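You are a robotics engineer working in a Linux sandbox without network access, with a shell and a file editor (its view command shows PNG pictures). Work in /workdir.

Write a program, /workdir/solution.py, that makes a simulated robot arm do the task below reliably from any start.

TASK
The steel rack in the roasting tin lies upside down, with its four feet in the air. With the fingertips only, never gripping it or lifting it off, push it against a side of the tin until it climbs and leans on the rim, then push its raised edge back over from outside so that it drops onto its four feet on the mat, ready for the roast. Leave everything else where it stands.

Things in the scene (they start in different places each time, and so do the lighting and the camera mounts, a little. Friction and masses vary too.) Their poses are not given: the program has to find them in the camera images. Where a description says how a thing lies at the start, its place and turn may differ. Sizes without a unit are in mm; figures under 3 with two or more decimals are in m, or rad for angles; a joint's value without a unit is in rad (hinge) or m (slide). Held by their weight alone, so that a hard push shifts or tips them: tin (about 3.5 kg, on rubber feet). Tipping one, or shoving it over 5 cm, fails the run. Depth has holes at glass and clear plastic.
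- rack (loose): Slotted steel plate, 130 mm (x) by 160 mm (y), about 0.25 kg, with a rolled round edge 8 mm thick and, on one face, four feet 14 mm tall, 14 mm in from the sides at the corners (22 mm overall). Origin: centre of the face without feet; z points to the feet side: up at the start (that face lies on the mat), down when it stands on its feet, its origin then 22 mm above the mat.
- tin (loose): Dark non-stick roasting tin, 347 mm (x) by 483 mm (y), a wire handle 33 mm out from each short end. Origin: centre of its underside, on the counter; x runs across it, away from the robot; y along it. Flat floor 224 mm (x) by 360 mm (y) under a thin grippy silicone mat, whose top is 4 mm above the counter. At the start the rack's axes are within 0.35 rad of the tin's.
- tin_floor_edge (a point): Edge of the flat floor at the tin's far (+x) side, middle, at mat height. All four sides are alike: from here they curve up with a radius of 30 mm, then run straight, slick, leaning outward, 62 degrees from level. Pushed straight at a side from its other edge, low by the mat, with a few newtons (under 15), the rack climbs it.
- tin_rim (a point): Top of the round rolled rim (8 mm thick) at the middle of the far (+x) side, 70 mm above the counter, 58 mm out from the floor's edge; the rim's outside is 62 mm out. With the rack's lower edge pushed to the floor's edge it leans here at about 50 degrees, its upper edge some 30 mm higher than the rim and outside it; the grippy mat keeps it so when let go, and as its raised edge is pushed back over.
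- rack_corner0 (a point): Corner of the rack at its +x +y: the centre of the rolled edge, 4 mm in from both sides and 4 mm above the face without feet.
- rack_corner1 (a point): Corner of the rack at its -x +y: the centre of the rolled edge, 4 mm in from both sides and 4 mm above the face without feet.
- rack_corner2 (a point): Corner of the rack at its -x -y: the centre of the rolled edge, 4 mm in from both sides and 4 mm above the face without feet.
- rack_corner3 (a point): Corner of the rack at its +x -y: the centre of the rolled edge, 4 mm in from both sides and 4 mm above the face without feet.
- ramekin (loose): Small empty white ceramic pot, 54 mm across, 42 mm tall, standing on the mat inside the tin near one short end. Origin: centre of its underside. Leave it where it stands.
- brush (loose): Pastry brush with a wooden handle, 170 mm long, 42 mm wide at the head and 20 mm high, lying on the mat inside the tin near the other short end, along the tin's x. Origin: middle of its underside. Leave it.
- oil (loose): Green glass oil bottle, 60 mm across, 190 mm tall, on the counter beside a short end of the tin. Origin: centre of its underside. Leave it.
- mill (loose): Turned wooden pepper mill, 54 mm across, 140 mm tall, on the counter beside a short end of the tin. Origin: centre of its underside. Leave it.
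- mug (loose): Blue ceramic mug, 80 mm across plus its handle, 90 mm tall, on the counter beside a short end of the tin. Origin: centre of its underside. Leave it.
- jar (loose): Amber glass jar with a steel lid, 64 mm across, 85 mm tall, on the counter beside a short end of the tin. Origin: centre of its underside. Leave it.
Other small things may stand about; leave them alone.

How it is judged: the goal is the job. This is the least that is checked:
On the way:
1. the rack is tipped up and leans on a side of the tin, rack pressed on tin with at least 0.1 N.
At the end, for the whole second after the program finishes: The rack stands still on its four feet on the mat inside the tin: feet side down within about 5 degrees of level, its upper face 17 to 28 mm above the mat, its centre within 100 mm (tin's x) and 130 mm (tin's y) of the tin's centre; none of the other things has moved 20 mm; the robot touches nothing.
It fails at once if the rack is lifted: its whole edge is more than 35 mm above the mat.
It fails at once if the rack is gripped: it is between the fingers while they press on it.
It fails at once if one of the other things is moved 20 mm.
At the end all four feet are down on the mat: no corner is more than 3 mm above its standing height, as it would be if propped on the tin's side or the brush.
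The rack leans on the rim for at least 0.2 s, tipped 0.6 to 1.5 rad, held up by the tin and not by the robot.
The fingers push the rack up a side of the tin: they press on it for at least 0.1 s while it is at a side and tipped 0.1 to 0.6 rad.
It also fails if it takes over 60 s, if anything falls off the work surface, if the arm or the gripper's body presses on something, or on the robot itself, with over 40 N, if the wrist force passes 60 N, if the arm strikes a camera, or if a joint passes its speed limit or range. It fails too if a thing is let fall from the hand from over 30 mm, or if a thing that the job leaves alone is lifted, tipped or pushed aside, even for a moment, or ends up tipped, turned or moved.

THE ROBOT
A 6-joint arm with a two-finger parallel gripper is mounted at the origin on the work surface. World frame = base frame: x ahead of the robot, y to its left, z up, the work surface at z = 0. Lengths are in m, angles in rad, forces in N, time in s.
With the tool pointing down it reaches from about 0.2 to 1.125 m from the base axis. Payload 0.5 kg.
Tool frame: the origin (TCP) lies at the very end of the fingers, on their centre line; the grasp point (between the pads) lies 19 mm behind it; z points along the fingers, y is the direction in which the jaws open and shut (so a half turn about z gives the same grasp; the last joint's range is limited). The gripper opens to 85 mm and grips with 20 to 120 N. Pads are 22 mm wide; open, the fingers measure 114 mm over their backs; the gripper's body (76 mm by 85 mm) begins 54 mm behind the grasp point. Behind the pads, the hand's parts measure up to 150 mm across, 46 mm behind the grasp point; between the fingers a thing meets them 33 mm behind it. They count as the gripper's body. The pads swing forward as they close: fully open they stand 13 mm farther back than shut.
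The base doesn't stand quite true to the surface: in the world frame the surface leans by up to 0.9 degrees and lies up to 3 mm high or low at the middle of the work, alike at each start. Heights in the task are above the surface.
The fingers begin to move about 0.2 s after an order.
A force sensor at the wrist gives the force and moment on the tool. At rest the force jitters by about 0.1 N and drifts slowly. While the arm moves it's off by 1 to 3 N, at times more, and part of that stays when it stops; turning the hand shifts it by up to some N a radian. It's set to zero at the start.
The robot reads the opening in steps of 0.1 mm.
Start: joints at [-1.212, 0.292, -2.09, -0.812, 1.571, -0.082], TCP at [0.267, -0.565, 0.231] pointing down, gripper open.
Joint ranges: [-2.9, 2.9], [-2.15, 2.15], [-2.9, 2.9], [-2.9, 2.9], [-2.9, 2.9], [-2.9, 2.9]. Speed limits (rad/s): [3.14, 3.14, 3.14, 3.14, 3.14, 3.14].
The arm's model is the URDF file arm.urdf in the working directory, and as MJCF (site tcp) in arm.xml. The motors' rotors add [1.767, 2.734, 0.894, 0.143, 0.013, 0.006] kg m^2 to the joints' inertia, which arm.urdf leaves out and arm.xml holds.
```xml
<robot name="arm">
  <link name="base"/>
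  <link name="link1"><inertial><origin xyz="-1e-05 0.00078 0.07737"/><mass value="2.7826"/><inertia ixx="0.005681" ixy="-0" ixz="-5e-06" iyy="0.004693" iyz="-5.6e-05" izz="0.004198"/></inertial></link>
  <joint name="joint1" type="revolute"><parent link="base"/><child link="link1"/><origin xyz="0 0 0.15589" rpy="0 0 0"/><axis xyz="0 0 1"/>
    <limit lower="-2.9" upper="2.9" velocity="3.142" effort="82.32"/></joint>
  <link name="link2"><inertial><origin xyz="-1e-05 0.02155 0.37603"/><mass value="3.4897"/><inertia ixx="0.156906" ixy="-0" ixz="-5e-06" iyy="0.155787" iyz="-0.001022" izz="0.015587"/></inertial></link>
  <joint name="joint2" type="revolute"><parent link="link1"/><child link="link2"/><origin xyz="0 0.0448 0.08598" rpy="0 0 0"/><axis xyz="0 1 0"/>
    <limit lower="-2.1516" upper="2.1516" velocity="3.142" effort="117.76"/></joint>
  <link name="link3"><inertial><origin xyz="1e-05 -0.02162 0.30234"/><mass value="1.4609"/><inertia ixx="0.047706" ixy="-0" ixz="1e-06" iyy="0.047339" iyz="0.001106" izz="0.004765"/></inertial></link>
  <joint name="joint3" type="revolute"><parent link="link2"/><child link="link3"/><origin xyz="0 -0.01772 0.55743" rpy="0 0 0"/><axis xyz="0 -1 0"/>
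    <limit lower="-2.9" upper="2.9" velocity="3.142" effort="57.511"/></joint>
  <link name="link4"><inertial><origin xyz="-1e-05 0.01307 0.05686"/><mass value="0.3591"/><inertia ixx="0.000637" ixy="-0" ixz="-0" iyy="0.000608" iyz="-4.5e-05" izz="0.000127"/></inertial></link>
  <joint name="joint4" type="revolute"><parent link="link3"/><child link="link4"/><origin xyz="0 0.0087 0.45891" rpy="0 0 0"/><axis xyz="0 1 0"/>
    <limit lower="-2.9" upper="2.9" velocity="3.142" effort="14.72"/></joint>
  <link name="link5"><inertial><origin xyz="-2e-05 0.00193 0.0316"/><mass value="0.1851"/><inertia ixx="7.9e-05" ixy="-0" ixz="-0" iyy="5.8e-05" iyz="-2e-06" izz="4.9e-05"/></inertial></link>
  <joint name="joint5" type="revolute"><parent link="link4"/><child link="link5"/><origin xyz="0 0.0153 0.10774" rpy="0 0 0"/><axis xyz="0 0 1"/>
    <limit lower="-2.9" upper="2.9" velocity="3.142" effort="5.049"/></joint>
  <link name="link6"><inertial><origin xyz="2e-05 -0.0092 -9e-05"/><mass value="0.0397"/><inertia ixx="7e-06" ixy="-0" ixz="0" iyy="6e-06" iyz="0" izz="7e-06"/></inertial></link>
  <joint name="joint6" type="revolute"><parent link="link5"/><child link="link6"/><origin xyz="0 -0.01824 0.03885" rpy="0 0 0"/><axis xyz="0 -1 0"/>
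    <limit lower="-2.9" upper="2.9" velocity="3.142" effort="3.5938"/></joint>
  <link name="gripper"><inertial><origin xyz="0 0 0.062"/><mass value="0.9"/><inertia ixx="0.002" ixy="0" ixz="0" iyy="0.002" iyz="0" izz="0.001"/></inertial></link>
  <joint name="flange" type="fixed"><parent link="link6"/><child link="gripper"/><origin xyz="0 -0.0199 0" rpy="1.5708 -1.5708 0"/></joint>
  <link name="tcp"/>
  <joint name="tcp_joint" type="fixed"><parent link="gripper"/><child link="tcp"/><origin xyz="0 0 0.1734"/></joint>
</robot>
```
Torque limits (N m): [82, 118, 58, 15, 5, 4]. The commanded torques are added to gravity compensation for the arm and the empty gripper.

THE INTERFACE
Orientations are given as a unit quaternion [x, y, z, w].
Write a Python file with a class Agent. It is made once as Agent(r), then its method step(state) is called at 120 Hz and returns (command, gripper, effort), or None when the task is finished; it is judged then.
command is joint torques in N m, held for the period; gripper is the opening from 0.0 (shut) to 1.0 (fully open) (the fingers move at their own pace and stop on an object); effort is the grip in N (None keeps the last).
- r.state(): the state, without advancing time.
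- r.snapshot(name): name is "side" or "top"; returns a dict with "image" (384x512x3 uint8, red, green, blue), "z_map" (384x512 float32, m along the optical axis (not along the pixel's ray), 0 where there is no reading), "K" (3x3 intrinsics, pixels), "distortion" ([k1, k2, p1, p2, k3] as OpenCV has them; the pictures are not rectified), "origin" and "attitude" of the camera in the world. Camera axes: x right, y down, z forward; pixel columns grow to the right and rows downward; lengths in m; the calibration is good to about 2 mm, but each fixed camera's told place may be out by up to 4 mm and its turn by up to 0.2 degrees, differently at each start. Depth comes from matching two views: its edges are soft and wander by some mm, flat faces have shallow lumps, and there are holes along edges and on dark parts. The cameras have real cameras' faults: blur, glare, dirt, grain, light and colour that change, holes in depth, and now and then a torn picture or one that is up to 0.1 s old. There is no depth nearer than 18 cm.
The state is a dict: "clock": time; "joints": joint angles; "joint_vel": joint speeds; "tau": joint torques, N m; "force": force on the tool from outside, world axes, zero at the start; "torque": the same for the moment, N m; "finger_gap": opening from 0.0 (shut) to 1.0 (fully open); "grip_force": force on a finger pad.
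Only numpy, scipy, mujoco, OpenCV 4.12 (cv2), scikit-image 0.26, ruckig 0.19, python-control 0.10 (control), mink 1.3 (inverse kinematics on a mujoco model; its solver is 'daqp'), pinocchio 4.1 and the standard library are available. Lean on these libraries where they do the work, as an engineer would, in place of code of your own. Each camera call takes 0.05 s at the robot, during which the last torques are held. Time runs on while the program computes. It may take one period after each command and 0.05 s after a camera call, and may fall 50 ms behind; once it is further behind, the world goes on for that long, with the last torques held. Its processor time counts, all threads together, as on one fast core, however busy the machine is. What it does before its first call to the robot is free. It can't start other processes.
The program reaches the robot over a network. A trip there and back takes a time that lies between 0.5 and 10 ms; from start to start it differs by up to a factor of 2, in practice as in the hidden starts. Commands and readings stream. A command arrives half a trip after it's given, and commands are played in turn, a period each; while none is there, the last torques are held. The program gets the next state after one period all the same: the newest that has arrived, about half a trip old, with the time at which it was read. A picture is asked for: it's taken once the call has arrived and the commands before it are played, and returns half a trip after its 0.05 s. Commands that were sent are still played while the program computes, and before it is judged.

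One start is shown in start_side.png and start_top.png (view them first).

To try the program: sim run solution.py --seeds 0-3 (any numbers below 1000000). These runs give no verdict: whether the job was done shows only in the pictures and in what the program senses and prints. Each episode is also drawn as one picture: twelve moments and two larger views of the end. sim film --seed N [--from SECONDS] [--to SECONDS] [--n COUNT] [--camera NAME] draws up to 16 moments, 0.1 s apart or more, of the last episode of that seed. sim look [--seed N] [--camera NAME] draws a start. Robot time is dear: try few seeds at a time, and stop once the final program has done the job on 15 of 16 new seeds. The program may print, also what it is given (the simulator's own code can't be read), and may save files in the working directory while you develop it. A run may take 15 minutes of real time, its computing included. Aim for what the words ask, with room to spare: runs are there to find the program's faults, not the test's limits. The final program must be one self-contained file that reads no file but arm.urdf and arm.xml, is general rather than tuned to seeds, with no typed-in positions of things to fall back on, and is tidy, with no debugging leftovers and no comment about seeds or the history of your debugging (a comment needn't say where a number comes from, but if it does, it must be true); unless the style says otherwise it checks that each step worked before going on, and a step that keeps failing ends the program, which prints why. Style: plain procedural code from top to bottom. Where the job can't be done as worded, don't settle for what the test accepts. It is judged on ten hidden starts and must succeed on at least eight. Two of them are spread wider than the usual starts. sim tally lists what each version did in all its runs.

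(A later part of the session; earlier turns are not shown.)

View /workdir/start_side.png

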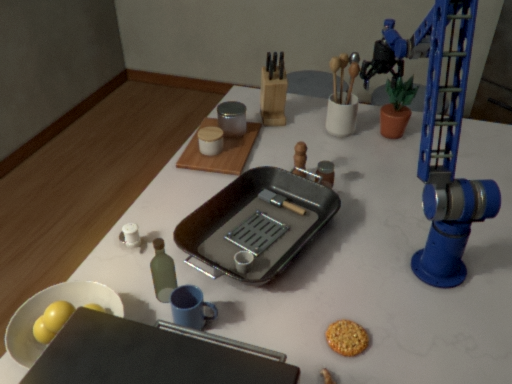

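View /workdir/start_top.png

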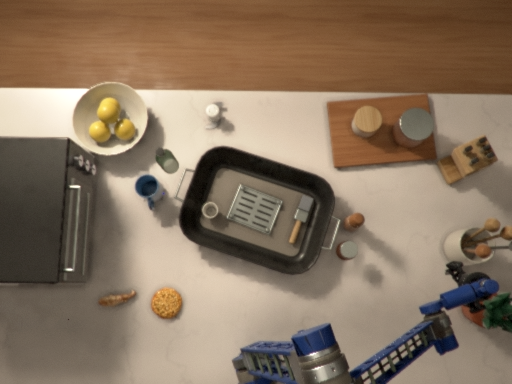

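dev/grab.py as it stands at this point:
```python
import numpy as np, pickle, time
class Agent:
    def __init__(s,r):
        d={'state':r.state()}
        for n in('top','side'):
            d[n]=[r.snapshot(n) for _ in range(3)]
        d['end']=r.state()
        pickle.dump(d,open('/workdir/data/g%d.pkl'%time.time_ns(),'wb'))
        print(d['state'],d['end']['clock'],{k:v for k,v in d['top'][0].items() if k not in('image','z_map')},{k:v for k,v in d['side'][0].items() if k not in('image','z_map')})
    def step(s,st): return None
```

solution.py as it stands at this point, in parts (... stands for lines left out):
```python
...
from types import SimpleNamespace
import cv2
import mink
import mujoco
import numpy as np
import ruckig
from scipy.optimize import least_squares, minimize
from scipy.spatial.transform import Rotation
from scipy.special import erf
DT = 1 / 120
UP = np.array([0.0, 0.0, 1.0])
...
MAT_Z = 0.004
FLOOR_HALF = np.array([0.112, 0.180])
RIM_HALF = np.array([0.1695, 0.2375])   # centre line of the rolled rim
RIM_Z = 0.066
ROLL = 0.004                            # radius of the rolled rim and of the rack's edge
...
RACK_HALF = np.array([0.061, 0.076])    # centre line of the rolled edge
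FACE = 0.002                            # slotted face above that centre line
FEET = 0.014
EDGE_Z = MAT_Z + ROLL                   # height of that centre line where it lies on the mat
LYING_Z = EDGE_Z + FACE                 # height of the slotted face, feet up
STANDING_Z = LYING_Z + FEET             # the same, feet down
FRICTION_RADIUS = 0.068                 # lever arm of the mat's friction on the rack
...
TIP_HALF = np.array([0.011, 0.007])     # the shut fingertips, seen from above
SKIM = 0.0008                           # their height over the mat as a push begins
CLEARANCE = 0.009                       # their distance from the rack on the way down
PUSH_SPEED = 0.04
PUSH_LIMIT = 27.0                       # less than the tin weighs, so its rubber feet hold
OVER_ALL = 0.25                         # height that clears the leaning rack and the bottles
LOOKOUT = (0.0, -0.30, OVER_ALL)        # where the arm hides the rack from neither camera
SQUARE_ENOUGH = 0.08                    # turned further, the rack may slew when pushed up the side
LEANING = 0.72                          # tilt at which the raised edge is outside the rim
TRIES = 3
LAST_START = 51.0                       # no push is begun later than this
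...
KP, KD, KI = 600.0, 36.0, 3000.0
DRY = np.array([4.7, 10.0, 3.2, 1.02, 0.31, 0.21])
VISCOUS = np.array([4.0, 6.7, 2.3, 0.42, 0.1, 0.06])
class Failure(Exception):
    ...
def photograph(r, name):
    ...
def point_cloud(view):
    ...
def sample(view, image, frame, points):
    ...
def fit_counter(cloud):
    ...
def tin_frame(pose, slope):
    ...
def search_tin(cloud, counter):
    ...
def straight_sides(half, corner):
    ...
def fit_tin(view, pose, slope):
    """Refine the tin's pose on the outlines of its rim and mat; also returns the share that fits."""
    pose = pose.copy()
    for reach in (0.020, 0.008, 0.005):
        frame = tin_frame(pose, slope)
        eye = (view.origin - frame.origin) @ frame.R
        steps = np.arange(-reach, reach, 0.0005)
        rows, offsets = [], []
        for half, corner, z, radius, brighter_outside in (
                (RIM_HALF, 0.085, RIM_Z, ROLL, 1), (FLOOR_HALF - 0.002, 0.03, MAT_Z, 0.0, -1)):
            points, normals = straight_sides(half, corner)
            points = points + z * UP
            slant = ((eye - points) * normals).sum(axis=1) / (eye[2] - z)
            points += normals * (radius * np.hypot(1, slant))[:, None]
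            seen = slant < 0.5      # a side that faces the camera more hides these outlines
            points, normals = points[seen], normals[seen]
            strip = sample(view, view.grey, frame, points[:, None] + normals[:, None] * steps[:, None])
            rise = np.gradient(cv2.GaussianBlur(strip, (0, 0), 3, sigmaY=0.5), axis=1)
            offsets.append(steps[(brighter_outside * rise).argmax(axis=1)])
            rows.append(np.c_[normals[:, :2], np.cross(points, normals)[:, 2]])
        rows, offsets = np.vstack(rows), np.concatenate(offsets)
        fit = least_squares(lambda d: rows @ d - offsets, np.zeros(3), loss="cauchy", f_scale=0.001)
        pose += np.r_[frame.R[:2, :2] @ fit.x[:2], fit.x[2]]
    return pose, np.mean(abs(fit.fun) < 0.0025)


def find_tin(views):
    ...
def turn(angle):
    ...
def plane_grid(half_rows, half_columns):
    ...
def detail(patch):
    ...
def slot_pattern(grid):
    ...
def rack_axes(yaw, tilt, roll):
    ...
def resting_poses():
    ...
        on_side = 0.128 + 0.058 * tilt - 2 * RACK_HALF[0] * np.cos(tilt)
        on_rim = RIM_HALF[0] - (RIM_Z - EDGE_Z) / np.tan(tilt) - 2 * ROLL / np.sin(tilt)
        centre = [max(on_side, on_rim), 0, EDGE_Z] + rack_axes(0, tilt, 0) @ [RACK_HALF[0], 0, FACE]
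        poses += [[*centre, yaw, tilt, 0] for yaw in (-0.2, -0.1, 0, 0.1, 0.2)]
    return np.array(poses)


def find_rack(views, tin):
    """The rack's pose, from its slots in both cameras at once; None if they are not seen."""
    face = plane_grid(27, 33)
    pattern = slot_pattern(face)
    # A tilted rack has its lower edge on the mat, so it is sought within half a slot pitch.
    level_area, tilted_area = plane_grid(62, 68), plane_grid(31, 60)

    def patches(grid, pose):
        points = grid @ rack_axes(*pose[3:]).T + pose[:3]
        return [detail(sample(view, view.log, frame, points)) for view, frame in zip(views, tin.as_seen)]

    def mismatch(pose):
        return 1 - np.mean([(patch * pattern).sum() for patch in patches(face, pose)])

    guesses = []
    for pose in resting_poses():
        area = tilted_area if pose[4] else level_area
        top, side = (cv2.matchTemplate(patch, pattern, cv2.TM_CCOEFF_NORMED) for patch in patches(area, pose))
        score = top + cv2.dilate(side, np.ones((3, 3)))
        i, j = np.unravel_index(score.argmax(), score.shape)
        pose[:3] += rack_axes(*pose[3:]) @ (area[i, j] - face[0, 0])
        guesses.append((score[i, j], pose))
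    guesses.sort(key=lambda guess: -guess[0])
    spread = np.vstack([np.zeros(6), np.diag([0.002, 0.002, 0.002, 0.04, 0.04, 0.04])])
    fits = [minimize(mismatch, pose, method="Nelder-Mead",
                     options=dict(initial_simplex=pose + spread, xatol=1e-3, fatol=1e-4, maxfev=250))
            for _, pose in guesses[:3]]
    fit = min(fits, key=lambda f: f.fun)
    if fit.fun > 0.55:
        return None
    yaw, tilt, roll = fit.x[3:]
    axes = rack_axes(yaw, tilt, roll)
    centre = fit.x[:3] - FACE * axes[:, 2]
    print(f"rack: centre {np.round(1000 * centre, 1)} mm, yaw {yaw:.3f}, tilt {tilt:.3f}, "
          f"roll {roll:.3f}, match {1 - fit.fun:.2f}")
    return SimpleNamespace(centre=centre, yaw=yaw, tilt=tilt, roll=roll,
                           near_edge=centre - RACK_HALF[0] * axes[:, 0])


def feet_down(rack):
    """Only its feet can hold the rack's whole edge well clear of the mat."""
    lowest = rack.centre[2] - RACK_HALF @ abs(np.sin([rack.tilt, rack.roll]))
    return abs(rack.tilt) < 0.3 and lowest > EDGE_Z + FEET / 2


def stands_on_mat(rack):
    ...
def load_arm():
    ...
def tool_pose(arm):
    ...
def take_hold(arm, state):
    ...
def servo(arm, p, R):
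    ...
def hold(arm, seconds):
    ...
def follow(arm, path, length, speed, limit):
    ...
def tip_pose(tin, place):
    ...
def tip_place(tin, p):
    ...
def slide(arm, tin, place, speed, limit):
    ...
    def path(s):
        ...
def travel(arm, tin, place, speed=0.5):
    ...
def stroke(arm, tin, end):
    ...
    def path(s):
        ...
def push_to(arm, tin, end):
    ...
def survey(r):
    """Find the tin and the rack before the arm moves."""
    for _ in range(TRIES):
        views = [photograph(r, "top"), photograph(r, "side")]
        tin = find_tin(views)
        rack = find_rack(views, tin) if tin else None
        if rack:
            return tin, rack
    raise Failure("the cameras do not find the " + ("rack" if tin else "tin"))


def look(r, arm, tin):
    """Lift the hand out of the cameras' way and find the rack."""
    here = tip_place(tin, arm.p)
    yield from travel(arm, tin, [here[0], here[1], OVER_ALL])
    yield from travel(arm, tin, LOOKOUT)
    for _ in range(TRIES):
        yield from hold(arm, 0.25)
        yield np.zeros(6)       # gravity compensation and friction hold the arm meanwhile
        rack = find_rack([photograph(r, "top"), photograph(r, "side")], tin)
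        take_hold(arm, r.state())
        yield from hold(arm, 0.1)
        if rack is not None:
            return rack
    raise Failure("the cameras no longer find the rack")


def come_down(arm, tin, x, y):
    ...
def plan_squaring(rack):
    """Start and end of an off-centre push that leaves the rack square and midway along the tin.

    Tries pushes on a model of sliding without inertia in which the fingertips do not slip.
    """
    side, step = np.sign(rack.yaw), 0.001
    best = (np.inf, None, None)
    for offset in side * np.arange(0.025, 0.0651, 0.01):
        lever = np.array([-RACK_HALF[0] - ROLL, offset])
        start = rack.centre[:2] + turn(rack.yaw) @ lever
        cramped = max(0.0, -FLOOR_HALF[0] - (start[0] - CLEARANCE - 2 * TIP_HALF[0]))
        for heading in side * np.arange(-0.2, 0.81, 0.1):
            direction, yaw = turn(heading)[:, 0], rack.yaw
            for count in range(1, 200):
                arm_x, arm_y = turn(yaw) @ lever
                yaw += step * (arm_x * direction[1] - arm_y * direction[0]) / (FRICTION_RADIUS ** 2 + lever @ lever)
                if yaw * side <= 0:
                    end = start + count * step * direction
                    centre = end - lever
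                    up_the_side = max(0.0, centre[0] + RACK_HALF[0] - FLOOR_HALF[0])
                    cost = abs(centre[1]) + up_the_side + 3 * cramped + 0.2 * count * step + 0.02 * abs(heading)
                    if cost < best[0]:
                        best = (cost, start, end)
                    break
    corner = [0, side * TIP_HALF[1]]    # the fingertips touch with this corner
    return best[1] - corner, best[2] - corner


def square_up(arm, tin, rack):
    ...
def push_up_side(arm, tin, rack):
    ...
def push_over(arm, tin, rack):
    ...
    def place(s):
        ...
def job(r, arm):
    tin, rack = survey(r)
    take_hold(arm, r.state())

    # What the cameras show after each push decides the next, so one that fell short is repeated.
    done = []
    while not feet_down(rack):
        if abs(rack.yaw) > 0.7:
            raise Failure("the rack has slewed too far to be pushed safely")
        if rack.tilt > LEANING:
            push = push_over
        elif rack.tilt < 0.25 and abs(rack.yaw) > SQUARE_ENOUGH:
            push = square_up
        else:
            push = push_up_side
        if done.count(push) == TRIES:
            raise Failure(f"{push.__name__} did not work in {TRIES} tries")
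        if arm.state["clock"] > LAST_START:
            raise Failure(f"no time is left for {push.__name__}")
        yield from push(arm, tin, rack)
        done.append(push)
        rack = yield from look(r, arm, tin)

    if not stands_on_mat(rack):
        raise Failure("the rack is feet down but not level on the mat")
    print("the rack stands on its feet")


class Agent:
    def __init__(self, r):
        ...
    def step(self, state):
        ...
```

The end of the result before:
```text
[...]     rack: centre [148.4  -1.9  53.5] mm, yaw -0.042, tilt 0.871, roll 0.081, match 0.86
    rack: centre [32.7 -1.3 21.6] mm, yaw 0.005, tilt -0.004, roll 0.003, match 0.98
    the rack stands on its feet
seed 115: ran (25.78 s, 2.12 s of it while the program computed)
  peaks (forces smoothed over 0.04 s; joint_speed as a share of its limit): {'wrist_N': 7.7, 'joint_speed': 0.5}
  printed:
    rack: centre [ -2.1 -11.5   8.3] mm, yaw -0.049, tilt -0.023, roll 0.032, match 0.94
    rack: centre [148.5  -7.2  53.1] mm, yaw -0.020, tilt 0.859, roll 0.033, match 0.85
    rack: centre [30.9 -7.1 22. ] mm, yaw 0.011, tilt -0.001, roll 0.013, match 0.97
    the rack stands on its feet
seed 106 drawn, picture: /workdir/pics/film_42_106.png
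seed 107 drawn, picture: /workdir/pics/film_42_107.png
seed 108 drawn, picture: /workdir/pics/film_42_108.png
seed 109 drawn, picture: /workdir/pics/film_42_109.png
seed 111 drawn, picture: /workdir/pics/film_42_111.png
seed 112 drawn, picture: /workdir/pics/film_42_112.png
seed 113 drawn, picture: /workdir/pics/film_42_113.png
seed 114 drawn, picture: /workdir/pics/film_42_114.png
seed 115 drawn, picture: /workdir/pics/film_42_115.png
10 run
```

```bash
cd /workdir; sim run dev/grab.py --seeds 110 | grep seed; cat > dev/t110.py <<'E'
import sys,pickle,glob,numpy as np,cv2;sys.path.insert(0,'.')
import solution as S
class Fake:
    def __init__(s,D):s.D={k:list(D[k]) for k in('top','side')}
    def snapshot(s,n):return s.D[n].pop(0)
D=pickle.load(open(sorted(glob.glob('data/g*.pkl'))[-1],'rb'));r=Fake(D)
V=[S.photograph(r,'top'),S.photograph(r,'side')];tin=S.find_tin(V);S.find_rack(V,tin);im=[]
for v,f in zip(V,tin.as_seen):
    p=np.r_[f.origin[:2],np.arctan2(f.R[1,0],f.R[0,0])];print(p,S.fit_tin(v,p,-tin.R[:2,2]));row=[]
    for z,h in((.066,S.RIM_HALF+.004),(.004,S.FLOOR_HALF)):
        G=S.plane_grid(220,300)/2;G[...,2]=z;I=cv2.cvtColor(S.sample(v,v.grey,f,G).astype('u1'),cv2.COLOR_GRAY2BGR);h=(h*1e3).astype(int)
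        cv2.rectangle(I,(300-h[1],220-h[0]),(300+h[1],220+h[0]),(0,0,255));row.append(I)
    im.append(np.hstack(row))
cv2.imwrite('pics/v.png',np.vstack(im))
E
python dev/t110.py
```

View /workdir/pics/v.png

```text
seed 110: ran (1.61 s)
rack: centre [ 3.4  5.8 16.7] mm, yaw 0.249, tilt -0.001, roll 0.009, match 0.96
[0.50671542 0.06077827 0.26084958] (array([0.50673179, 0.06069188, 0.26095896]), np.float64(1.0))
[0.51412673 0.06405069 0.2616944 ] (array([0.51412386, 0.06400696, 0.26152612]), np.float64(0.9545454545454546))
```

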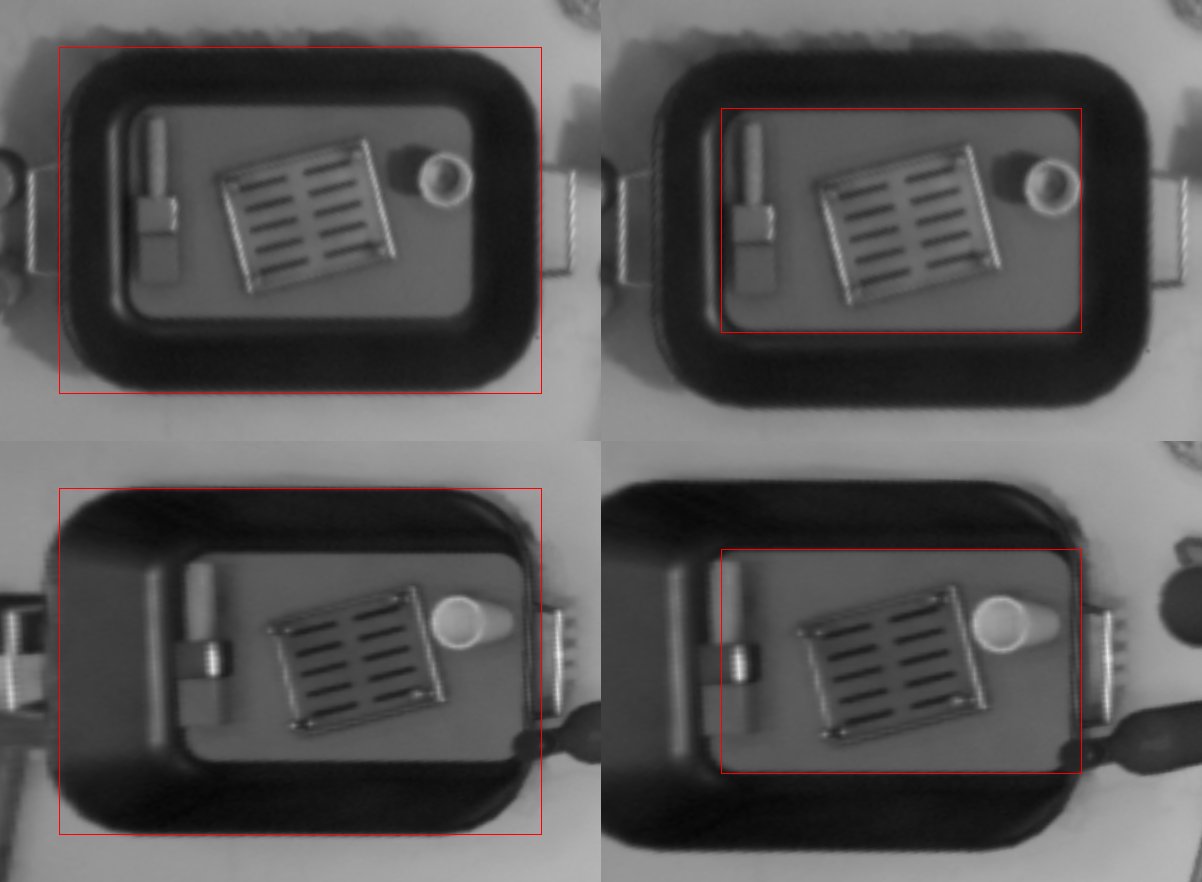

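```bash
cd /workdir; export OMP_NUM_THREADS=1; cp solution.py dev/prev.py; python - <<'E'
def rep(a,b):
    global s
    assert s.count(a)==1,a
    s=s.replace(a,b)
s=open('solution.py').read()
rep('''            seen = slant < 0.5      # a side that faces the camera more hides these outlines
''','''            # Seen at a slant, the near side hides both outlines and things on the mat hide its far edge.
            seen = (abs(slant) if z == MAT_Z else slant) < 0.5
''')
rep('''    print(f"rack: centre {np.round(1000 * centre, 1)} mm, yaw {yaw:.3f}, tilt {tilt:.3f}, "
          f"roll {roll:.3f}, match {1 - fit.fun:.2f}")
''','')
rep('''def feet_down(rack):''','''def register_cameras(views, tin, rack):
    """Make the cameras agree on the height of a rack that is known to lie on the mat.

    The side camera judges the tin's distance from few edges, so its frame is the one shifted.
    """
    on_mat = []
    for view, frame in zip(views, tin.as_seen):
        eye = (view.origin - frame.origin) @ frame.R
        on_mat.append(eye + (rack.centre - eye) * (EDGE_Z - eye[2]) / (rack.centre[2] - eye[2]))
    shift = tin.R @ (on_mat[1] - on_mat[0])
    tin.as_seen[1].origin += shift
    tin.origin += shift / 2


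def feet_down(rack):''')
rep('''        if rack:
            return tin, rack
''','''        if rack:
            register_cameras(views, tin, rack)
            rack = find_rack(views, tin)
        if rack:
            return tin, rack
''')
rep('''        rack = yield from look(r, arm, tin)

''','''        rack = yield from look(r, arm, tin)
        report(push.__name__, rack)

''')
rep('''    take_hold(arm, r.state())

    # What''','''    report("survey", rack)
    take_hold(arm, r.state())

    # What''')
rep("def job(",'''def report(step, rack):
    print(f"after {step}: rack at {np.round(1000 * rack.centre)} mm, "
          f"yaw {rack.yaw:.2f}, tilt {rack.tilt:.2f}, roll {rack.roll:.2f}")


def job(''')
rep('''                arm_x, arm_y = turn(yaw) @ lever
                yaw += step * (arm_x * direction[1] - arm_y * direction[0]) / (FRICTION_RADIUS ** 2 + lever @ lever)
''','''                x, y = turn(yaw) @ lever
                yaw += step * (x * direction[1] - y * direction[0]) / (FRICTION_RADIUS ** 2 + lever @ lever)
''')
rep('''                    cost = abs(centre[1]) + up_the_side + 3 * cramped + 0.2 * count * step + 0.02 * abs(heading)
''','''                    effort = 0.2 * count * step + 0.02 * abs(heading)
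                    cost = abs(centre[1]) + up_the_side + 3 * cramped + effort
''')
open('solution.py','w').write(s)
E
cat > dev/all.py <<'E'
import sys,pickle,glob,numpy as np,cv2;sys.path.insert(0,'.')
import solution as S
from multiprocessing import Pool
class Fake:
    def __init__(s,sh):s.sh=list(sh)
    def snapshot(s,n):return s.sh.pop(0)
def one(f):
    cv2.setNumThreads(1)
    D=pickle.load(open(f,'rb'))
    if 'top' not in D and 'shots' not in D:return ''
    r=Fake(D['top']+D['side'] if 'top' in D else [x[1] for x in D['shots']])
    V=[S.photograph(r,'top'),S.photograph(r,'side')];tin=S.find_tin(V)
    if not tin:return 'NO TIN '+f
    sh=[S.fit_tin(v,np.r_[q.origin[:2],np.arctan2(q.R[1,0],q.R[0,0])],-tin.R[:2,2])[1] for v,q in zip(V,tin.as_seen)]
    k=S.find_rack(V,tin);z=k.centre[2];S.register_cameras(V,tin,k);k=S.find_rack(V,tin);o='%.2f z %.1f -> %.1f'%(min(sh),z*1e3,k.centre[2]*1e3)
    if len(r.sh)>=12:
        r.sh=r.sh[-12:]
        for _ in(0,1):k=S.find_rack([S.photograph(r,'top'),S.photograph(r,'side')],tin);o+=' | %s %.2f %s'%((k.centre*1e3).round(),k.tilt,S.feet_down(k))
    return o
for o in Pool(4).map(one,sorted(glob.glob('data/[gr]*.pkl'))):print(o)
# registration alone, with the side frame deliberately off
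D=pickle.load(open(sorted(glob.glob('data/g*.pkl'))[0],'rb'))
for e in(-.015,0,.015):
    r=Fake(D['top']+D['side']);V=[S.photograph(r,'top'),S.photograph(r,'side')];tin=S.find_tin(V);d=tin.R[:,1]*e;tin.as_seen[1].origin+=d;tin.origin+=d/2
    S.register_cameras(V,tin,S.find_rack(V,tin));print(e,(tin.origin*1e3).round(1),(S.find_rack(V,tin).centre*1e3).round(1))
E
python dev/all.py
```

```text
multiprocessing.pool.RemoteTraceback: 
"""
Traceback (most recent call last):
  File "/workdir/dev/all.py", line 12, in one
    V=[S.photograph(r,'top'),S.photograph(r,'side')];tin=S.find_tin(V)
                                                         ~~~~~~~~~~^^^
  File "/workdir/solution.py", line 183, in find_tin
    side, side_share = fit_tin(views[1], top, slope)
                       ~~~~~~~^^^^^^^^^^^^^^^^^^^^^^
  File "/workdir/solution.py", line 167, in fit_tin
    strip = sample(view, view.grey, frame, points[:, None] + normals[:, None] * steps[:, None])
  File "/workdir/solution.py", line 93, in sample
    return cv2.remap(image, u.astype(np.float32), v.astype(np.float32), cv2.INTER_LINEAR,
           ~~~~~~~~~^^^^^^^^^^^^^^^^^^^^^^^^^^^^^^^^^^^^^^^^^^^^^^^^^^^^^^^^^^^^^^^^^^^^^
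cv2.error: OpenCV(4.12.0) /io/opencv/modules/imgproc/src/imgwarp.cpp:1703: error: (-215:Assertion failed) !_map1.empty() in function 'remap'

"""

The above exception was the direct cause of the following exception:

Traceback (most recent call last):
  File "/workdir/dev/all.py", line 20, in <module>
    for o in Pool(4).map(one,sorted(glob.glob('data/[gr]*.pkl'))):print(o)
             ~~~~~~~~~~~^^^^^^^^^^^^^^^^^^^^^^^^^^^^^^^^^^^^^^^^^
cv2.error: OpenCV(4.12.0) /io/opencv/modules/imgproc/src/imgwarp.cpp:1703: error: (-215:Assertion failed) !_map1.empty() in function 'remap'
```

```bash
cd /workdir; export OMP_NUM_THREADS=1; python - <<'E'
s=open('solution.py').read()
a=s.index("            # Seen at a slant");b=s.index("            points, normals = points[seen]")
s=s[:a]+'''            seen = slant < 0.5              # a side that faces the camera more hides these outlines
            if z == MAT_Z:
                seen &= normals[:, 1] == 0  # the brush and the ramekin may hide the mat's short ends
'''+s[b:]
open('solution.py','w').write(s)
E
python dev/all.py
```

```text
0.99 z 8.4 -> 8.0
1.00 z 8.3 -> 8.5
0.95 z 9.1 -> 8.1
0.97 z 6.3 -> 8.0
0.97 z 8.0 -> 7.9
0.97 z 7.3 -> 8.1
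1.00 z 8.8 -> 7.7
1.00 z 8.1 -> 7.8
1.00 z 8.3 -> 8.1
0.99 z 11.4 -> 8.0
0.99 z 8.8 -> 7.6
0.86 z 8.9 -> 8.0
1.00 z 18.0 -> 8.4

0.95 z 9.1 -> 8.1
0.95 z 9.1 -> 8.1 | [151.  -3.  54.] 0.90 False | [37. -3. 21.] -0.00 True
0.97 z 6.3 -> 8.0 | [149.   2.  55.] 0.88 False | [33.  1. 22.] 0.00 True
0.97 z 7.3 -> 8.1 | [148.  -2.  54.] 0.87 False | [30. -2. 22.] -0.01 True
1.00 z 8.1 -> 7.8 | [148.   0.  55.] 0.86 False | [31. -0. 22.] 0.00 True
0.97 z 8.0 -> 7.9 | [147.   2.  53.] 0.86 False | [31.  2. 21.] -0.02 True
1.00 z 8.8 -> 7.7 | [150.  -0.  54.] 0.88 False | [33. -0. 21.] -0.01 True
0.97 z 8.0 -> 7.9 | [147.   3.  53.] 0.86 False | [31.  3. 21.] -0.01 True
1.00 z 8.3 -> 8.5 | [147.  -1.  52.] 0.85 False | [29.  1. 22.] -0.01 True
0.99 z 8.4 -> 8.0 | [148.   2.  53.] 0.85 False | [31.  3. 22.] -0.01 True
0.99 z 11.4 -> 8.0 | [150.  -2.  56.] 0.91 False | [35. -2. 22.] -0.01 True
0.86 z 8.9 -> 8.0 | [149.   6.  54.] 0.86 False | [31.  6. 22.] -0.00 True
0.97 z 8.0 -> 7.9
0.97 z 8.0 -> 7.9
0.99 z 7.1 -> 8.1 | [149.  21.  56.] 0.88 False | [34. 20. 22.] 0.00 True
0.99 z 8.4 -> 7.8 | [149. -12.  53.] 0.87 False | [ 33. -12.  22.] -0.01 True
0.99 z 8.0 -> 7.9 | [151.  -2.  56.] 0.91 False | [36. -1. 22.] -0.00 True
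0.97 z 9.2 -> 8.1 | [148.  -2.  53.] 0.86 False | [31. -1. 22.] -0.01 True
1.00 z 8.5 -> 8.2 | [146.  13.  54.] 0.84 False | [28. 13. 22.] -0.01 True
0.99 z 7.3 -> 8.2 | [149. -10.  54.] 0.88 False | [ 33. -10.  22.] -0.01 True
-0.015 [479.   52.9  -0. ] [15.8 17.3  7.9]
0 [481.5  60.4   0. ] [15.6 11.9  8. ]
0.015 [483.7  69.2   0. ] [15.6 10.   8. ]
```

```bash
cd /workdir; export OMP_NUM_THREADS=1; python - <<'E'
def rep(a,b):
    global s
    assert s.count(a)==1,a
    s=s.replace(a,b)
s=open('solution.py').read()
a=s.index("def find_rack(");b=s.index("def feet_down(")
s=s[:a]+'''def fit_slots(views, frames, starts, free):
    """Pose of the slotted face that best matches the views, or None; `free` lists what is refined."""
    face = plane_grid(27, 33)
    pattern = slot_pattern(face)
    # A tilted rack has its lower edge on the mat, so it is sought within half a slot pitch.
    level_area, tilted_area = plane_grid(62, 68), plane_grid(31, 60)

    def patches(grid, pose):
        points = grid @ rack_axes(*pose[3:]).T + pose[:3]
        return [detail(sample(view, view.log, frame, points)) for view, frame in zip(views, frames)]

    guesses = []
    for pose in starts.copy():
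        area = tilted_area if pose[4] else level_area
        maps = [cv2.matchTemplate(patch, pattern, cv2.TM_CCOEFF_NORMED) for patch in patches(area, pose)]
        score = maps[0] + sum(cv2.dilate(other, np.ones((3, 3))) for other in maps[1:])
        i, j = np.unravel_index(score.argmax(), score.shape)
        pose[:3] += rack_axes(*pose[3:]) @ (area[i, j] - face[0, 0])
        guesses.append((score[i, j], pose))
    guesses.sort(key=lambda guess: -guess[0])

    def mismatch(change, pose):
        return 1 - np.mean([(patch * pattern).sum() for patch in patches(face, pose + change @ steps)])

    steps = np.diag([0.002, 0.002, 0.002, 0.04, 0.04, 0.04])[free]
    simplex = np.vstack([np.zeros(len(free)), np.eye(len(free))])
    fits = [(minimize(mismatch, simplex[0], (pose,), "Nelder-Mead",
                      options=dict(initial_simplex=simplex, xatol=0.05, fatol=1e-4, maxfev=250)), pose)
            for _, pose in guesses[:3]]
    fit, pose = min(fits, key=lambda pair: pair[0].fun)
    return pose + fit.x @ steps if fit.fun < 0.55 else None


def register_cameras(views, tin):
    """Make the cameras agree on the rack while it still lies on the mat; False if they cannot.

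    The side camera sees few of the tin's edges, so its frame is the one that is shifted.
    """
    poses = resting_poses()
    lying = poses[poses[:, 2] == LYING_Z]
    top, side = (fit_slots([view], [frame], lying, [0, 1, 3]) for view, frame in zip(views, tin.as_seen))
    if top is None or side is None or abs(side[0] - top[0]) > 0.015:
        return False
    shift = tin.R @ (side[:3] - top[:3])
    tin.as_seen[1].origin += shift
    tin.origin += shift / 2
    return True


def find_rack(views, tin):
    """The rack's pose, from its slots in both cameras at once; None if they are not seen."""
    pose = fit_slots(views, tin.as_seen, resting_poses(), [0, 1, 2, 3, 4, 5])
    if pose is None:
        return None
    yaw, tilt, roll = pose[3:]
    axes = rack_axes(yaw, tilt, roll)
    centre = pose[:3] - FACE * axes[:, 2]
    return SimpleNamespace(centre=centre, yaw=yaw, tilt=tilt, roll=roll,
                           near_edge=centre - RACK_HALF[0] * axes[:, 0])


'''+s[b:]
rep('''        rack = find_rack(views, tin) if tin else None
        if rack:
            register_cameras(views, tin, rack)
            rack = find_rack(views, tin)
''','''        rack = find_rack(views, tin) if tin and register_cameras(views, tin) else None
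''')
a=s.index("            seen = slant < 0.5 ");b=s.index("            points, normals = points[seen]")
s=s[:a]+"            seen = slant < 0.5      # a side that faces the camera more hides these outlines\n"+s[b:]
open('solution.py','w').write(s)
s=open('dev/all.py').read().replace("S.register_cameras(V,tin,k)","assert S.register_cameras(V,tin)").replace("S.register_cameras(V,tin,S.find_rack(V,tin))","S.register_cameras(V,tin)")
open('dev/all.py','w').write(s)
E
python dev/all.py; cat >> dev/t110.py <<'E'
v,f=V[1],tin.as_seen[1];S.register_cameras(V,tin)
for z,y0 in((.066,-.2441),(.004,-.178)):
    t=np.arange(-.012,.025,.002);P=np.stack(np.broadcast_arrays(np.arange(-.08,.08,.01)[:,None],y0+t,z),-1);print(z,(t*1e3).round());print(S.sample(v,v.grey,f,P).mean(0).round())
E
python dev/t110.py
```

```text
0.97 z 8.4 -> 8.1
0.98 z 7.4 -> 7.8
0.92 z 9.0 -> 8.0
0.96 z 5.4 -> 8.0
0.96 z 7.8 -> 8.2
0.96 z 7.4 -> 7.9
0.99 z 8.5 -> 8.5
1.00 z 7.8 -> 8.0
0.98 z 8.0 -> 8.0
0.99 z 8.5 -> 7.7
0.98 z 8.2 -> 8.6
0.86 z 8.7 -> 8.0
0.95 z 16.7 -> 8.0

0.92 z 9.0 -> 8.0
0.92 z 9.0 -> 8.0 | [151.  -4.  54.] 0.90 False | [37. -3. 22.] 0.00 True
0.96 z 5.4 -> 8.0 | [149.   1.  56.] 0.88 False | [33. -0. 22.] 0.01 True
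0.96 z 7.4 -> 7.9 | [148.  -2.  54.] 0.87 False | [30. -2. 22.] -0.01 True
1.00 z 7.8 -> 8.0 | [148.  -0.  55.] 0.86 False | [31. -1. 22.] 0.00 True
0.96 z 7.8 -> 8.2 | [147.   1.  53.] 0.86 False | [31.  2. 22.] -0.02 True
0.99 z 8.5 -> 8.5 | [149.  -1.  54.] 0.88 False | [33. -1. 22.] -0.01 True
0.96 z 7.8 -> 8.2 | [147.   2.  53.] 0.86 False | [31.  2. 22.] -0.01 True
0.98 z 7.4 -> 7.8 | [148.  -1.  52.] 0.86 False | [29.  1. 22.] -0.01 True
0.97 z 8.4 -> 8.1 | [149.   3.  52.] 0.86 False | [31.  4. 22.] -0.01 True
0.99 z 8.5 -> 7.7 | [150.  -2.  58.] 0.91 False | [35. -3. 22.] -0.02 True
0.86 z 8.7 -> 8.0 | [149.   5.  54.] 0.86 False | [31.  5. 22.] -0.00 True
0.96 z 7.8 -> 8.2
0.96 z 7.8 -> 8.2
0.97 z 6.1 -> 8.1 | [149.  20.  56.] 0.88 False | [34. 19. 22.] 0.00 True
0.96 z 7.8 -> 8.0 | [150. -14.  54.] 0.87 False | [ 33. -13.  22.] -0.01 True
0.98 z 7.3 -> 8.0 | [151.  -3.  56.] 0.90 False | [36. -2. 22.] -0.00 True
0.94 z 9.3 -> 8.2 | [149.  -2.  53.] 0.86 False | [31. -2. 22.] -0.01 True
0.97 z 8.5 -> 8.0 | [146.  12.  53.] 0.84 False | [28. 12. 22.] -0.01 True
0.99 z 7.0 -> 7.9 | [149. -11.  54.] 0.88 False | [ 33. -11.  22.] -0.01 True
-0.015 [481.1  59.5  -0. ] [15.7 12.9  8. ]
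0 [481.1  59.4  -0. ] [15.7 12.9  8.1]
0.015 [481.1  59.6  -0. ] [15.6 12.9  8.3]
[0.50671542 0.06077827 0.26084958] (array([0.50673179, 0.06069188, 0.26095896]), np.float64(1.0))
[0.51412673 0.06405069 0.2616944 ] (array([0.51412386, 0.06400696, 0.26152612]), np.float64(0.9545454545454546))
0.066 [-12. -10.  -8.  -6.  -4.  -2.   0.   2.   4.   6.   8.  10.  12.  14.
  16.  18.  20.  22.  24.]
[78. 78. 76. 72. 70. 69. 71. 73. 75. 74. 72. 70. 67. 65. 64. 63. 63. 63.
 63.]
0.004 [-12. -10.  -8.  -6.  -4.  -2.   0.   2.   4.   6.   8.  10.  12.  14.
  16.  18.  20.  22.  24.]
[ 43.  49.  55.  61.  68.  76.  83.  87.  90.  92.  94.  95.  95.  95.
  96.  98. 101. 104. 108.]
```

```bash
cd /workdir; sim run solution.py --seeds 110; sim run solution.py --seeds 4; sim run solution.py --seeds 200-207 | grep -v drawn
```

```text
seed 110: ran (34.88 s, 2.87 s of it while the program computed)
  peaks (forces smoothed over 0.04 s; joint_speed as a share of its limit): {'wrist_N': 5.95, 'joint_speed': 0.52}
  printed:
    after survey: rack at [5. 6. 8.] mm, yaw 0.25, tilt -0.00, roll 0.00
    after square_up: rack at [46.  1.  8.] mm, yaw 0.04, tilt 0.00, roll 0.01
    after push_up_side: rack at [147.  -1.  52.] mm, yaw -0.01, tilt 0.83, roll 0.03
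    after push_over: rack at [26. -1. 23.] mm, yaw 0.01, tilt -0.01, roll 0.01
    the rack stands on its feet
seed 110 drawn, picture: /workdir/pics/film_44_110.png
1 run
seed 4: ran (34.62 s, 2.88 s of it while the program computed)
  peaks (forces smoothed over 0.04 s; joint_speed as a share of its limit): {'wrist_N': 20.1, 'joint_speed': 0.6}
  printed:
    after survey: rack at [3. 5. 8.] mm, yaw -0.18, tilt -0.02, roll 0.02
    after square_up: rack at [28.  1.  8.] mm, yaw -0.01, tilt -0.02, roll 0.02
    after push_up_side: rack at [147.   2.  53.] mm, yaw -0.00, tilt 0.86, roll 0.01
    after push_over: rack at [31.  2. 21.] mm, yaw 0.01, tilt -0.01, roll 0.01
    the rack stands on its feet
seed 4 drawn, picture: /workdir/pics/film_45_4.png
1 run
seed 200: ran (34.37 s, 2.93 s of it while the program computed)
  peaks (forces smoothed over 0.04 s; joint_speed as a share of its limit): {'wrist_N': 6.73, 'joint_speed': 0.59}
  printed:
    after survey: rack at [ 6. -2.  8.] mm, yaw -0.16, tilt -0.01, roll 0.01
    after square_up: rack at [26. -1.  8.] mm, yaw -0.02, tilt -0.01, roll 0.02
    after push_up_side: rack at [147.  -1.  52.] mm, yaw -0.01, tilt 0.84, roll 0.01
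    after push_over: rack at [28.  0. 22.] mm, yaw 0.00, tilt -0.01, roll 0.01
    the rack stands on its feet
seed 201: ran (25.63 s, 2.32 s of it while the program computed)
  peaks (forces smoothed over 0.04 s; joint_speed as a share of its limit): {'wrist_N': 7.99, 'joint_speed': 0.45}
  printed:
    after survey: rack at [13.  0.  8.] mm, yaw 0.03, tilt -0.02, roll 0.01
    after push_up_side: rack at [150.  -3.  55.] mm, yaw -0.02, tilt 0.89, roll 0.03
    after push_over: rack at [33. -2. 22.] mm, yaw 0.01, tilt -0.01, roll 0.01
    the rack stands on its feet
seed 202: ran (34.68 s, 3.02 s of it while the program computed)
  peaks (forces smoothed over 0.04 s; joint_speed as a share of its limit): {'wrist_N': 11.08, 'joint_speed': 0.55}
  printed:
    after survey: rack at [ 5. -2.  8.] mm, yaw 0.20, tilt -0.00, roll 0.02
    after square_up: rack at [37.  0.  8.] mm, yaw -0.01, tilt -0.02, roll 0.03
    after push_up_side: rack at [150.   1.  55.] mm, yaw -0.05, tilt 0.89, roll 0.08
    after push_over: rack at [34.  2. 22.] mm, yaw 0.01, tilt 0.00, roll 0.03
    the rack stands on its feet
seed 203: ran (25.72 s, 2.27 s of it while the program computed)
  peaks (forces smoothed over 0.04 s; joint_speed as a share of its limit): {'wrist_N': 10.01, 'joint_speed': 0.48}
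  printed:
    after survey: rack at [ 5. 11.  8.] mm, yaw -0.03, tilt -0.00, roll 0.01
    after push_up_side: rack at [147.  13.  54.] mm, yaw -0.00, tilt 0.84, roll 0.01
    after push_over: rack at [28. 13. 22.] mm, yaw 0.01, tilt -0.00, roll -0.00
    the rack stands on its feet
seed 204: ran (34.68 s, 3.0 s of it while the program computed)
  peaks (forces smoothed over 0.04 s; joint_speed as a share of its limit): {'wrist_N': 14.25, 'joint_speed': 0.55}
  printed:
    after survey: rack at [-2. -9.  8.] mm, yaw -0.13, tilt -0.02, roll 0.01
    after square_up: rack at [19.  0.  8.] mm, yaw 0.00, tilt -0.02, roll 0.02
    after push_up_side: rack at [149.   1.  53.] mm, yaw -0.01, tilt 0.87, roll 0.01
    after push_over: rack at [33.  1. 22.] mm, yaw 0.01, tilt -0.01, roll 0.01
    the rack stands on its feet
seed 205: ran (34.12 s, 2.92 s of it while the program computed)
  peaks (forces smoothed over 0.04 s; joint_speed as a share of its limit): {'wrist_N': 12.81, 'joint_speed': 0.52}
  printed:
    after survey: rack at [  7. -11.   8.] mm, yaw -0.24, tilt -0.00, roll 0.00
    after square_up: rack at [43.  1.  8.] mm, yaw 0.01, tilt -0.01, roll 0.02
    after push_up_side: rack at [149.   0.  54.] mm, yaw -0.00, tilt 0.87, roll 0.01
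    after push_over: rack at [32.  0. 22.] mm, yaw 0.01, tilt -0.00, roll 0.00
    the rack stands on its feet
seed 206: ran (34.46 s, 2.95 s of it while the program computed)
  peaks (forces smoothed over 0.04 s; joint_speed as a share of its limit): {'wrist_N': 7.17, 'joint_speed': 0.49}
  printed:
    after survey: rack at [ 17. -12.   8.] mm, yaw 0.21, tilt -0.01, roll 0.00
    after square_up: rack at [45. -5.  8.] mm, yaw 0.01, tilt -0.01, roll 0.01
    after push_up_side: rack at [148.  -5.  55.] mm, yaw -0.00, tilt 0.85, roll 0.00
    after push_over: rack at [31. -5. 22.] mm, yaw 0.01, tilt -0.00, roll -0.00
    the rack stands on its feet
seed 207: ran (34.32 s, 2.98 s of it while the program computed)
  peaks (forces smoothed over 0.04 s; joint_speed as a share of its limit): {'wrist_N': 17.18, 'joint_speed': 0.63}
  printed:
    after survey: rack at [16. -1.  8.] mm, yaw -0.12, tilt -0.01, roll 0.02
    after square_up: rack at [31.  1.  8.] mm, yaw -0.02, tilt -0.01, roll 0.01
    after push_up_side: rack at [148.   2.  52.] mm, yaw -0.01, tilt 0.85, roll 0.03
    after push_over: rack at [32.  3. 22.] mm, yaw 0.01, tilt -0.01, roll 0.01
    the rack stands on its feet
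8 run
```

```bash
cd /workdir; sim run solution.py --seeds 208-215 | grep -v drawn; sim tally solution.py; python - <<'E'
import cv2,glob,numpy as np
T=[]
for s in range(200,216):
    I=cv2.imread(glob.glob(f'pics/film_*_{s}.png')[0])
    a=cv2.resize(I[:225,:300],(600,450),interpolation=cv2.INTER_CUBIC);b=I[675:1125,600:]
    T.append(np.hstack([a[130:390,150:440],b[130:390,150:440]]))
cv2.imwrite('pics/v.png',np.vstack([np.hstack(T[i:i+4]) for i in range(0,16,4)]))
E
```

View /workdir/pics/v.png

```text
seed 208: ran (34.82 s, 3.0 s of it while the program computed)
  peaks (forces smoothed over 0.04 s; joint_speed as a share of its limit): {'wrist_N': 12.72, 'joint_speed': 0.56}
  printed:
    after survey: rack at [18.  8.  9.] mm, yaw 0.27, tilt -0.01, roll 0.04
    after square_up: rack at [50.  4.  9.] mm, yaw 0.01, tilt -0.03, roll 0.02
    after push_up_side: rack at [149.   3.  56.] mm, yaw -0.01, tilt 0.89, roll 0.02
    after push_over: rack at [33.  3. 23.] mm, yaw 0.02, tilt -0.01, roll 0.01
    the rack stands on its feet
seed 209: ran (35.05 s, 3.0 s of it while the program computed)
  peaks (forces smoothed over 0.04 s; joint_speed as a share of its limit): {'wrist_N': 7.63, 'joint_speed': 0.52}
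  printed:
    after survey: rack at [-2.  7.  8.] mm, yaw 0.28, tilt -0.01, roll 0.01
    after square_up: rack at [52.  1.  8.] mm, yaw 0.03, tilt -0.00, roll 0.02
    after push_up_side: rack at [149.   1.  55.] mm, yaw -0.04, tilt 0.87, roll 0.07
    after push_over: rack at [30.  1. 22.] mm, yaw 0.01, tilt -0.00, roll 0.00
    the rack stands on its feet
seed 210: ran (26.23 s, 2.43 s of it while the program computed)
  peaks (forces smoothed over 0.04 s; joint_speed as a share of its limit): {'wrist_N': 5.75, 'joint_speed': 0.44}
  printed:
    after survey: rack at [-2.  1.  8.] mm, yaw -0.02, tilt -0.02, roll 0.01
    after push_up_side: rack at [149.   4.  56.] mm, yaw -0.02, tilt 0.88, roll 0.03
    after push_over: rack at [31.  4. 22.] mm, yaw 0.00, tilt -0.01, roll 0.01
    the rack stands on its feet
seed 211: ran (25.85 s, 2.36 s of it while the program computed)
  peaks (forces smoothed over 0.04 s; joint_speed as a share of its limit): {'wrist_N': 13.63, 'joint_speed': 0.44}
  printed:
    after survey: rack at [ 5. 15.  8.] mm, yaw 0.04, tilt -0.01, roll 0.02
    after push_up_side: rack at [146.  12.  53.] mm, yaw -0.04, tilt 0.83, roll 0.06
    after push_over: rack at [28. 12. 22.] mm, yaw 0.02, tilt -0.00, roll 0.03
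    the rack stands on its feet
seed 212: ran (34.39 s, 2.88 s of it while the program computed)
  peaks (forces smoothed over 0.04 s; joint_speed as a share of its limit): {'wrist_N': 6.43, 'joint_speed': 0.63}
  printed:
    after survey: rack at [  2. -11.   8.] mm, yaw 0.08, tilt -0.00, roll 0.02
    after square_up: rack at [ 15. -17.   8.] mm, yaw -0.01, tilt -0.03, roll 0.03
    after push_up_side: rack at [149. -16.  54.] mm, yaw -0.02, tilt 0.89, roll 0.03
    after push_over: rack at [ 32. -16.  22.] mm, yaw 0.01, tilt -0.01, roll 0.01
    the rack stands on its feet
seed 213: ran (34.92 s, 2.94 s of it while the program computed)
  peaks (forces smoothed over 0.04 s; joint_speed as a share of its limit): {'wrist_N': 8.9, 'joint_speed': 0.55}
  printed:
    after survey: rack at [ 7. 10.  8.] mm, yaw -0.25, tilt 0.00, roll 0.00
    after square_up: rack at [35.  3.  8.] mm, yaw -0.02, tilt -0.01, roll 0.02
    after push_up_side: rack at [145.   5.  53.] mm, yaw -0.01, tilt 0.82, roll 0.02
    after push_over: rack at [27.  4. 22.] mm, yaw 0.01, tilt -0.00, roll 0.00
    the rack stands on its feet
seed 214: ran (34.57 s, 2.95 s of it while the program computed)
  peaks (forces smoothed over 0.04 s; joint_speed as a share of its limit): {'wrist_N': 8.39, 'joint_speed': 0.57}
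  printed:
    after survey: rack at [ 9. 10.  8.] mm, yaw -0.28, tilt -0.02, roll 0.02
    after square_up: rack at [37. -1.  6.] mm, yaw -0.00, tilt -0.00, roll 0.02
    after push_up_side: rack at [150.   0.  53.] mm, yaw -0.04, tilt 0.87, roll 0.06
    after push_over: rack at [32.  1. 21.] mm, yaw -0.00, tilt 0.00, roll 0.02
    the rack stands on its feet
seed 215: ran (34.21 s, 2.91 s of it while the program computed)
  peaks (forces smoothed over 0.04 s; joint_speed as a share of its limit): {'wrist_N': 7.81, 'joint_speed': 0.57}
  printed:
    after survey: rack at [10.  0.  8.] mm, yaw 0.13, tilt 0.01, roll 0.01
    after square_up: rack at [34. -1.  8.] mm, yaw -0.02, tilt -0.01, roll 0.03
    after push_up_side: rack at [150.  -2.  54.] mm, yaw -0.03, tilt 0.89, roll 0.06
    after push_over: rack at [34. -1. 22.] mm, yaw 0.01, tilt -0.01, roll 0.02
    the rack stands on its feet
8 run
version 1, dev/grab.py: 13 runs, on seeds 0-11,110; peak wrist force 0 N, highest fall 0 mm, largest shift of a thing to be left alone 0 mm
version 2, dev/logged.py: 1 runs, on seeds 2; peak wrist force 23 N, highest fall 0 mm, largest shift of a thing to be left alone 0 mm
version 3, dev/logged.py: 1 runs, on seeds 2; peak wrist force 12 N, highest fall 13 mm, largest shift of a thing to be left alone 0 mm
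version 4, dev/logged.py: 5 runs, on seeds 3-7; peak wrist force 27 N, highest fall 18 mm, largest shift of a thing to be left alone 0 mm
version 5, dev/logged.py: 5 runs, on seeds 0-1,4,9,11; peak wrist force 22 N, highest fall 19 mm, largest shift of a thing to be left alone 0 mm
version 6, dev/logged.py: 1 runs, on seeds 4; peak wrist force 20 N, highest fall 0 mm, largest shift of a thing to be left alone 0 mm
version 7, dev/logged.py: 1 runs, on seeds 4; peak wrist force 32 N, highest fall 0 mm, largest shift of a thing to be left alone 0 mm
version 8, dev/logged.py: 6 runs, on seeds 100-105; peak wrist force 9 N, highest fall 19 mm, largest shift of a thing to be left alone 0 mm
version 9, solution.py: 10 runs, on seeds 106-115; peak wrist force 15 N, highest fall 19 mm, largest shift of a thing to be left alone 0 mm
version 10, solution.py as it stands: 18 runs, on seeds 4,110,200-215; peak wrist force 20 N, highest fall 19 mm, largest shift of a thing to be left alone 0 mm
```

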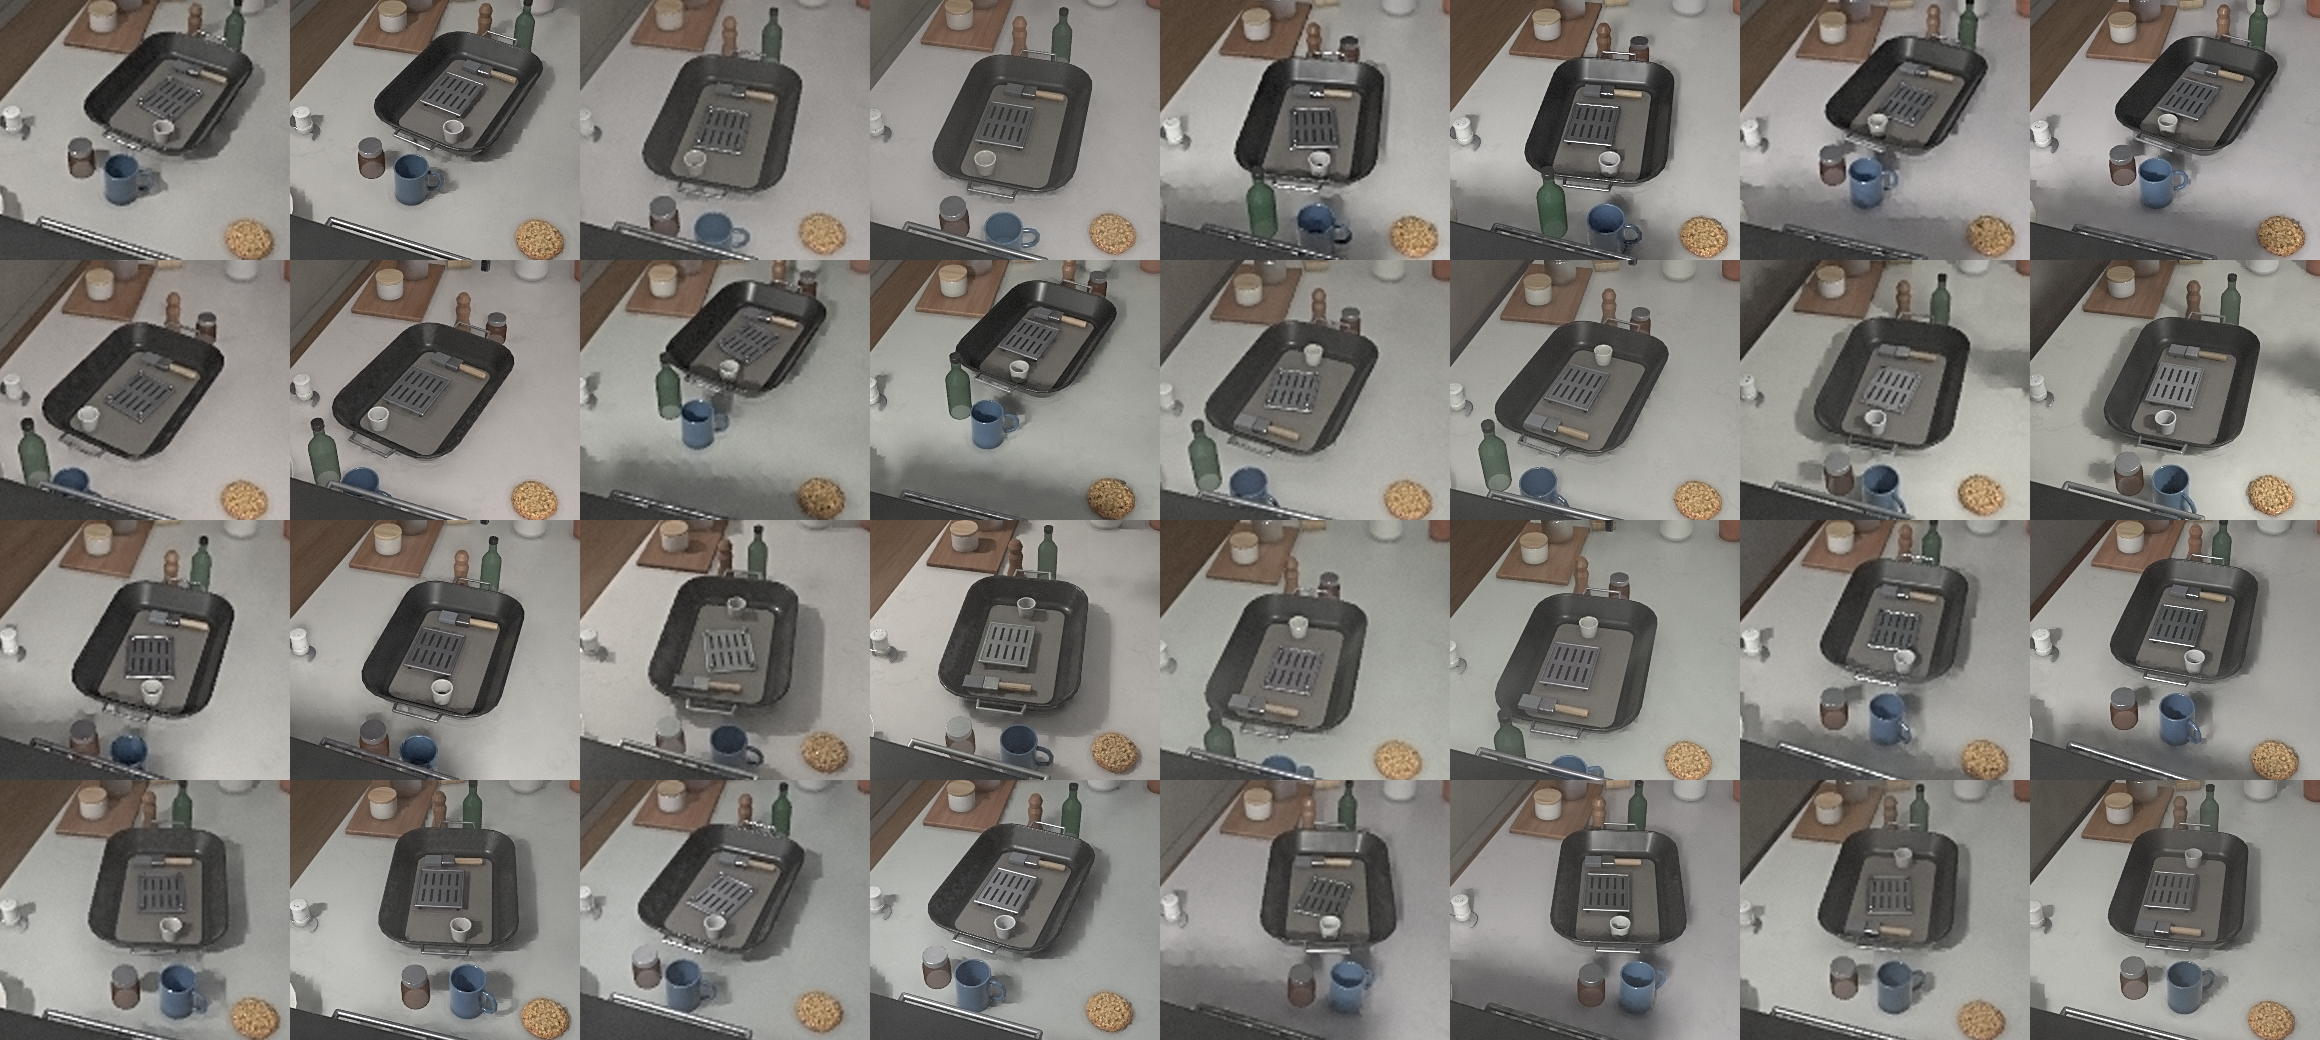

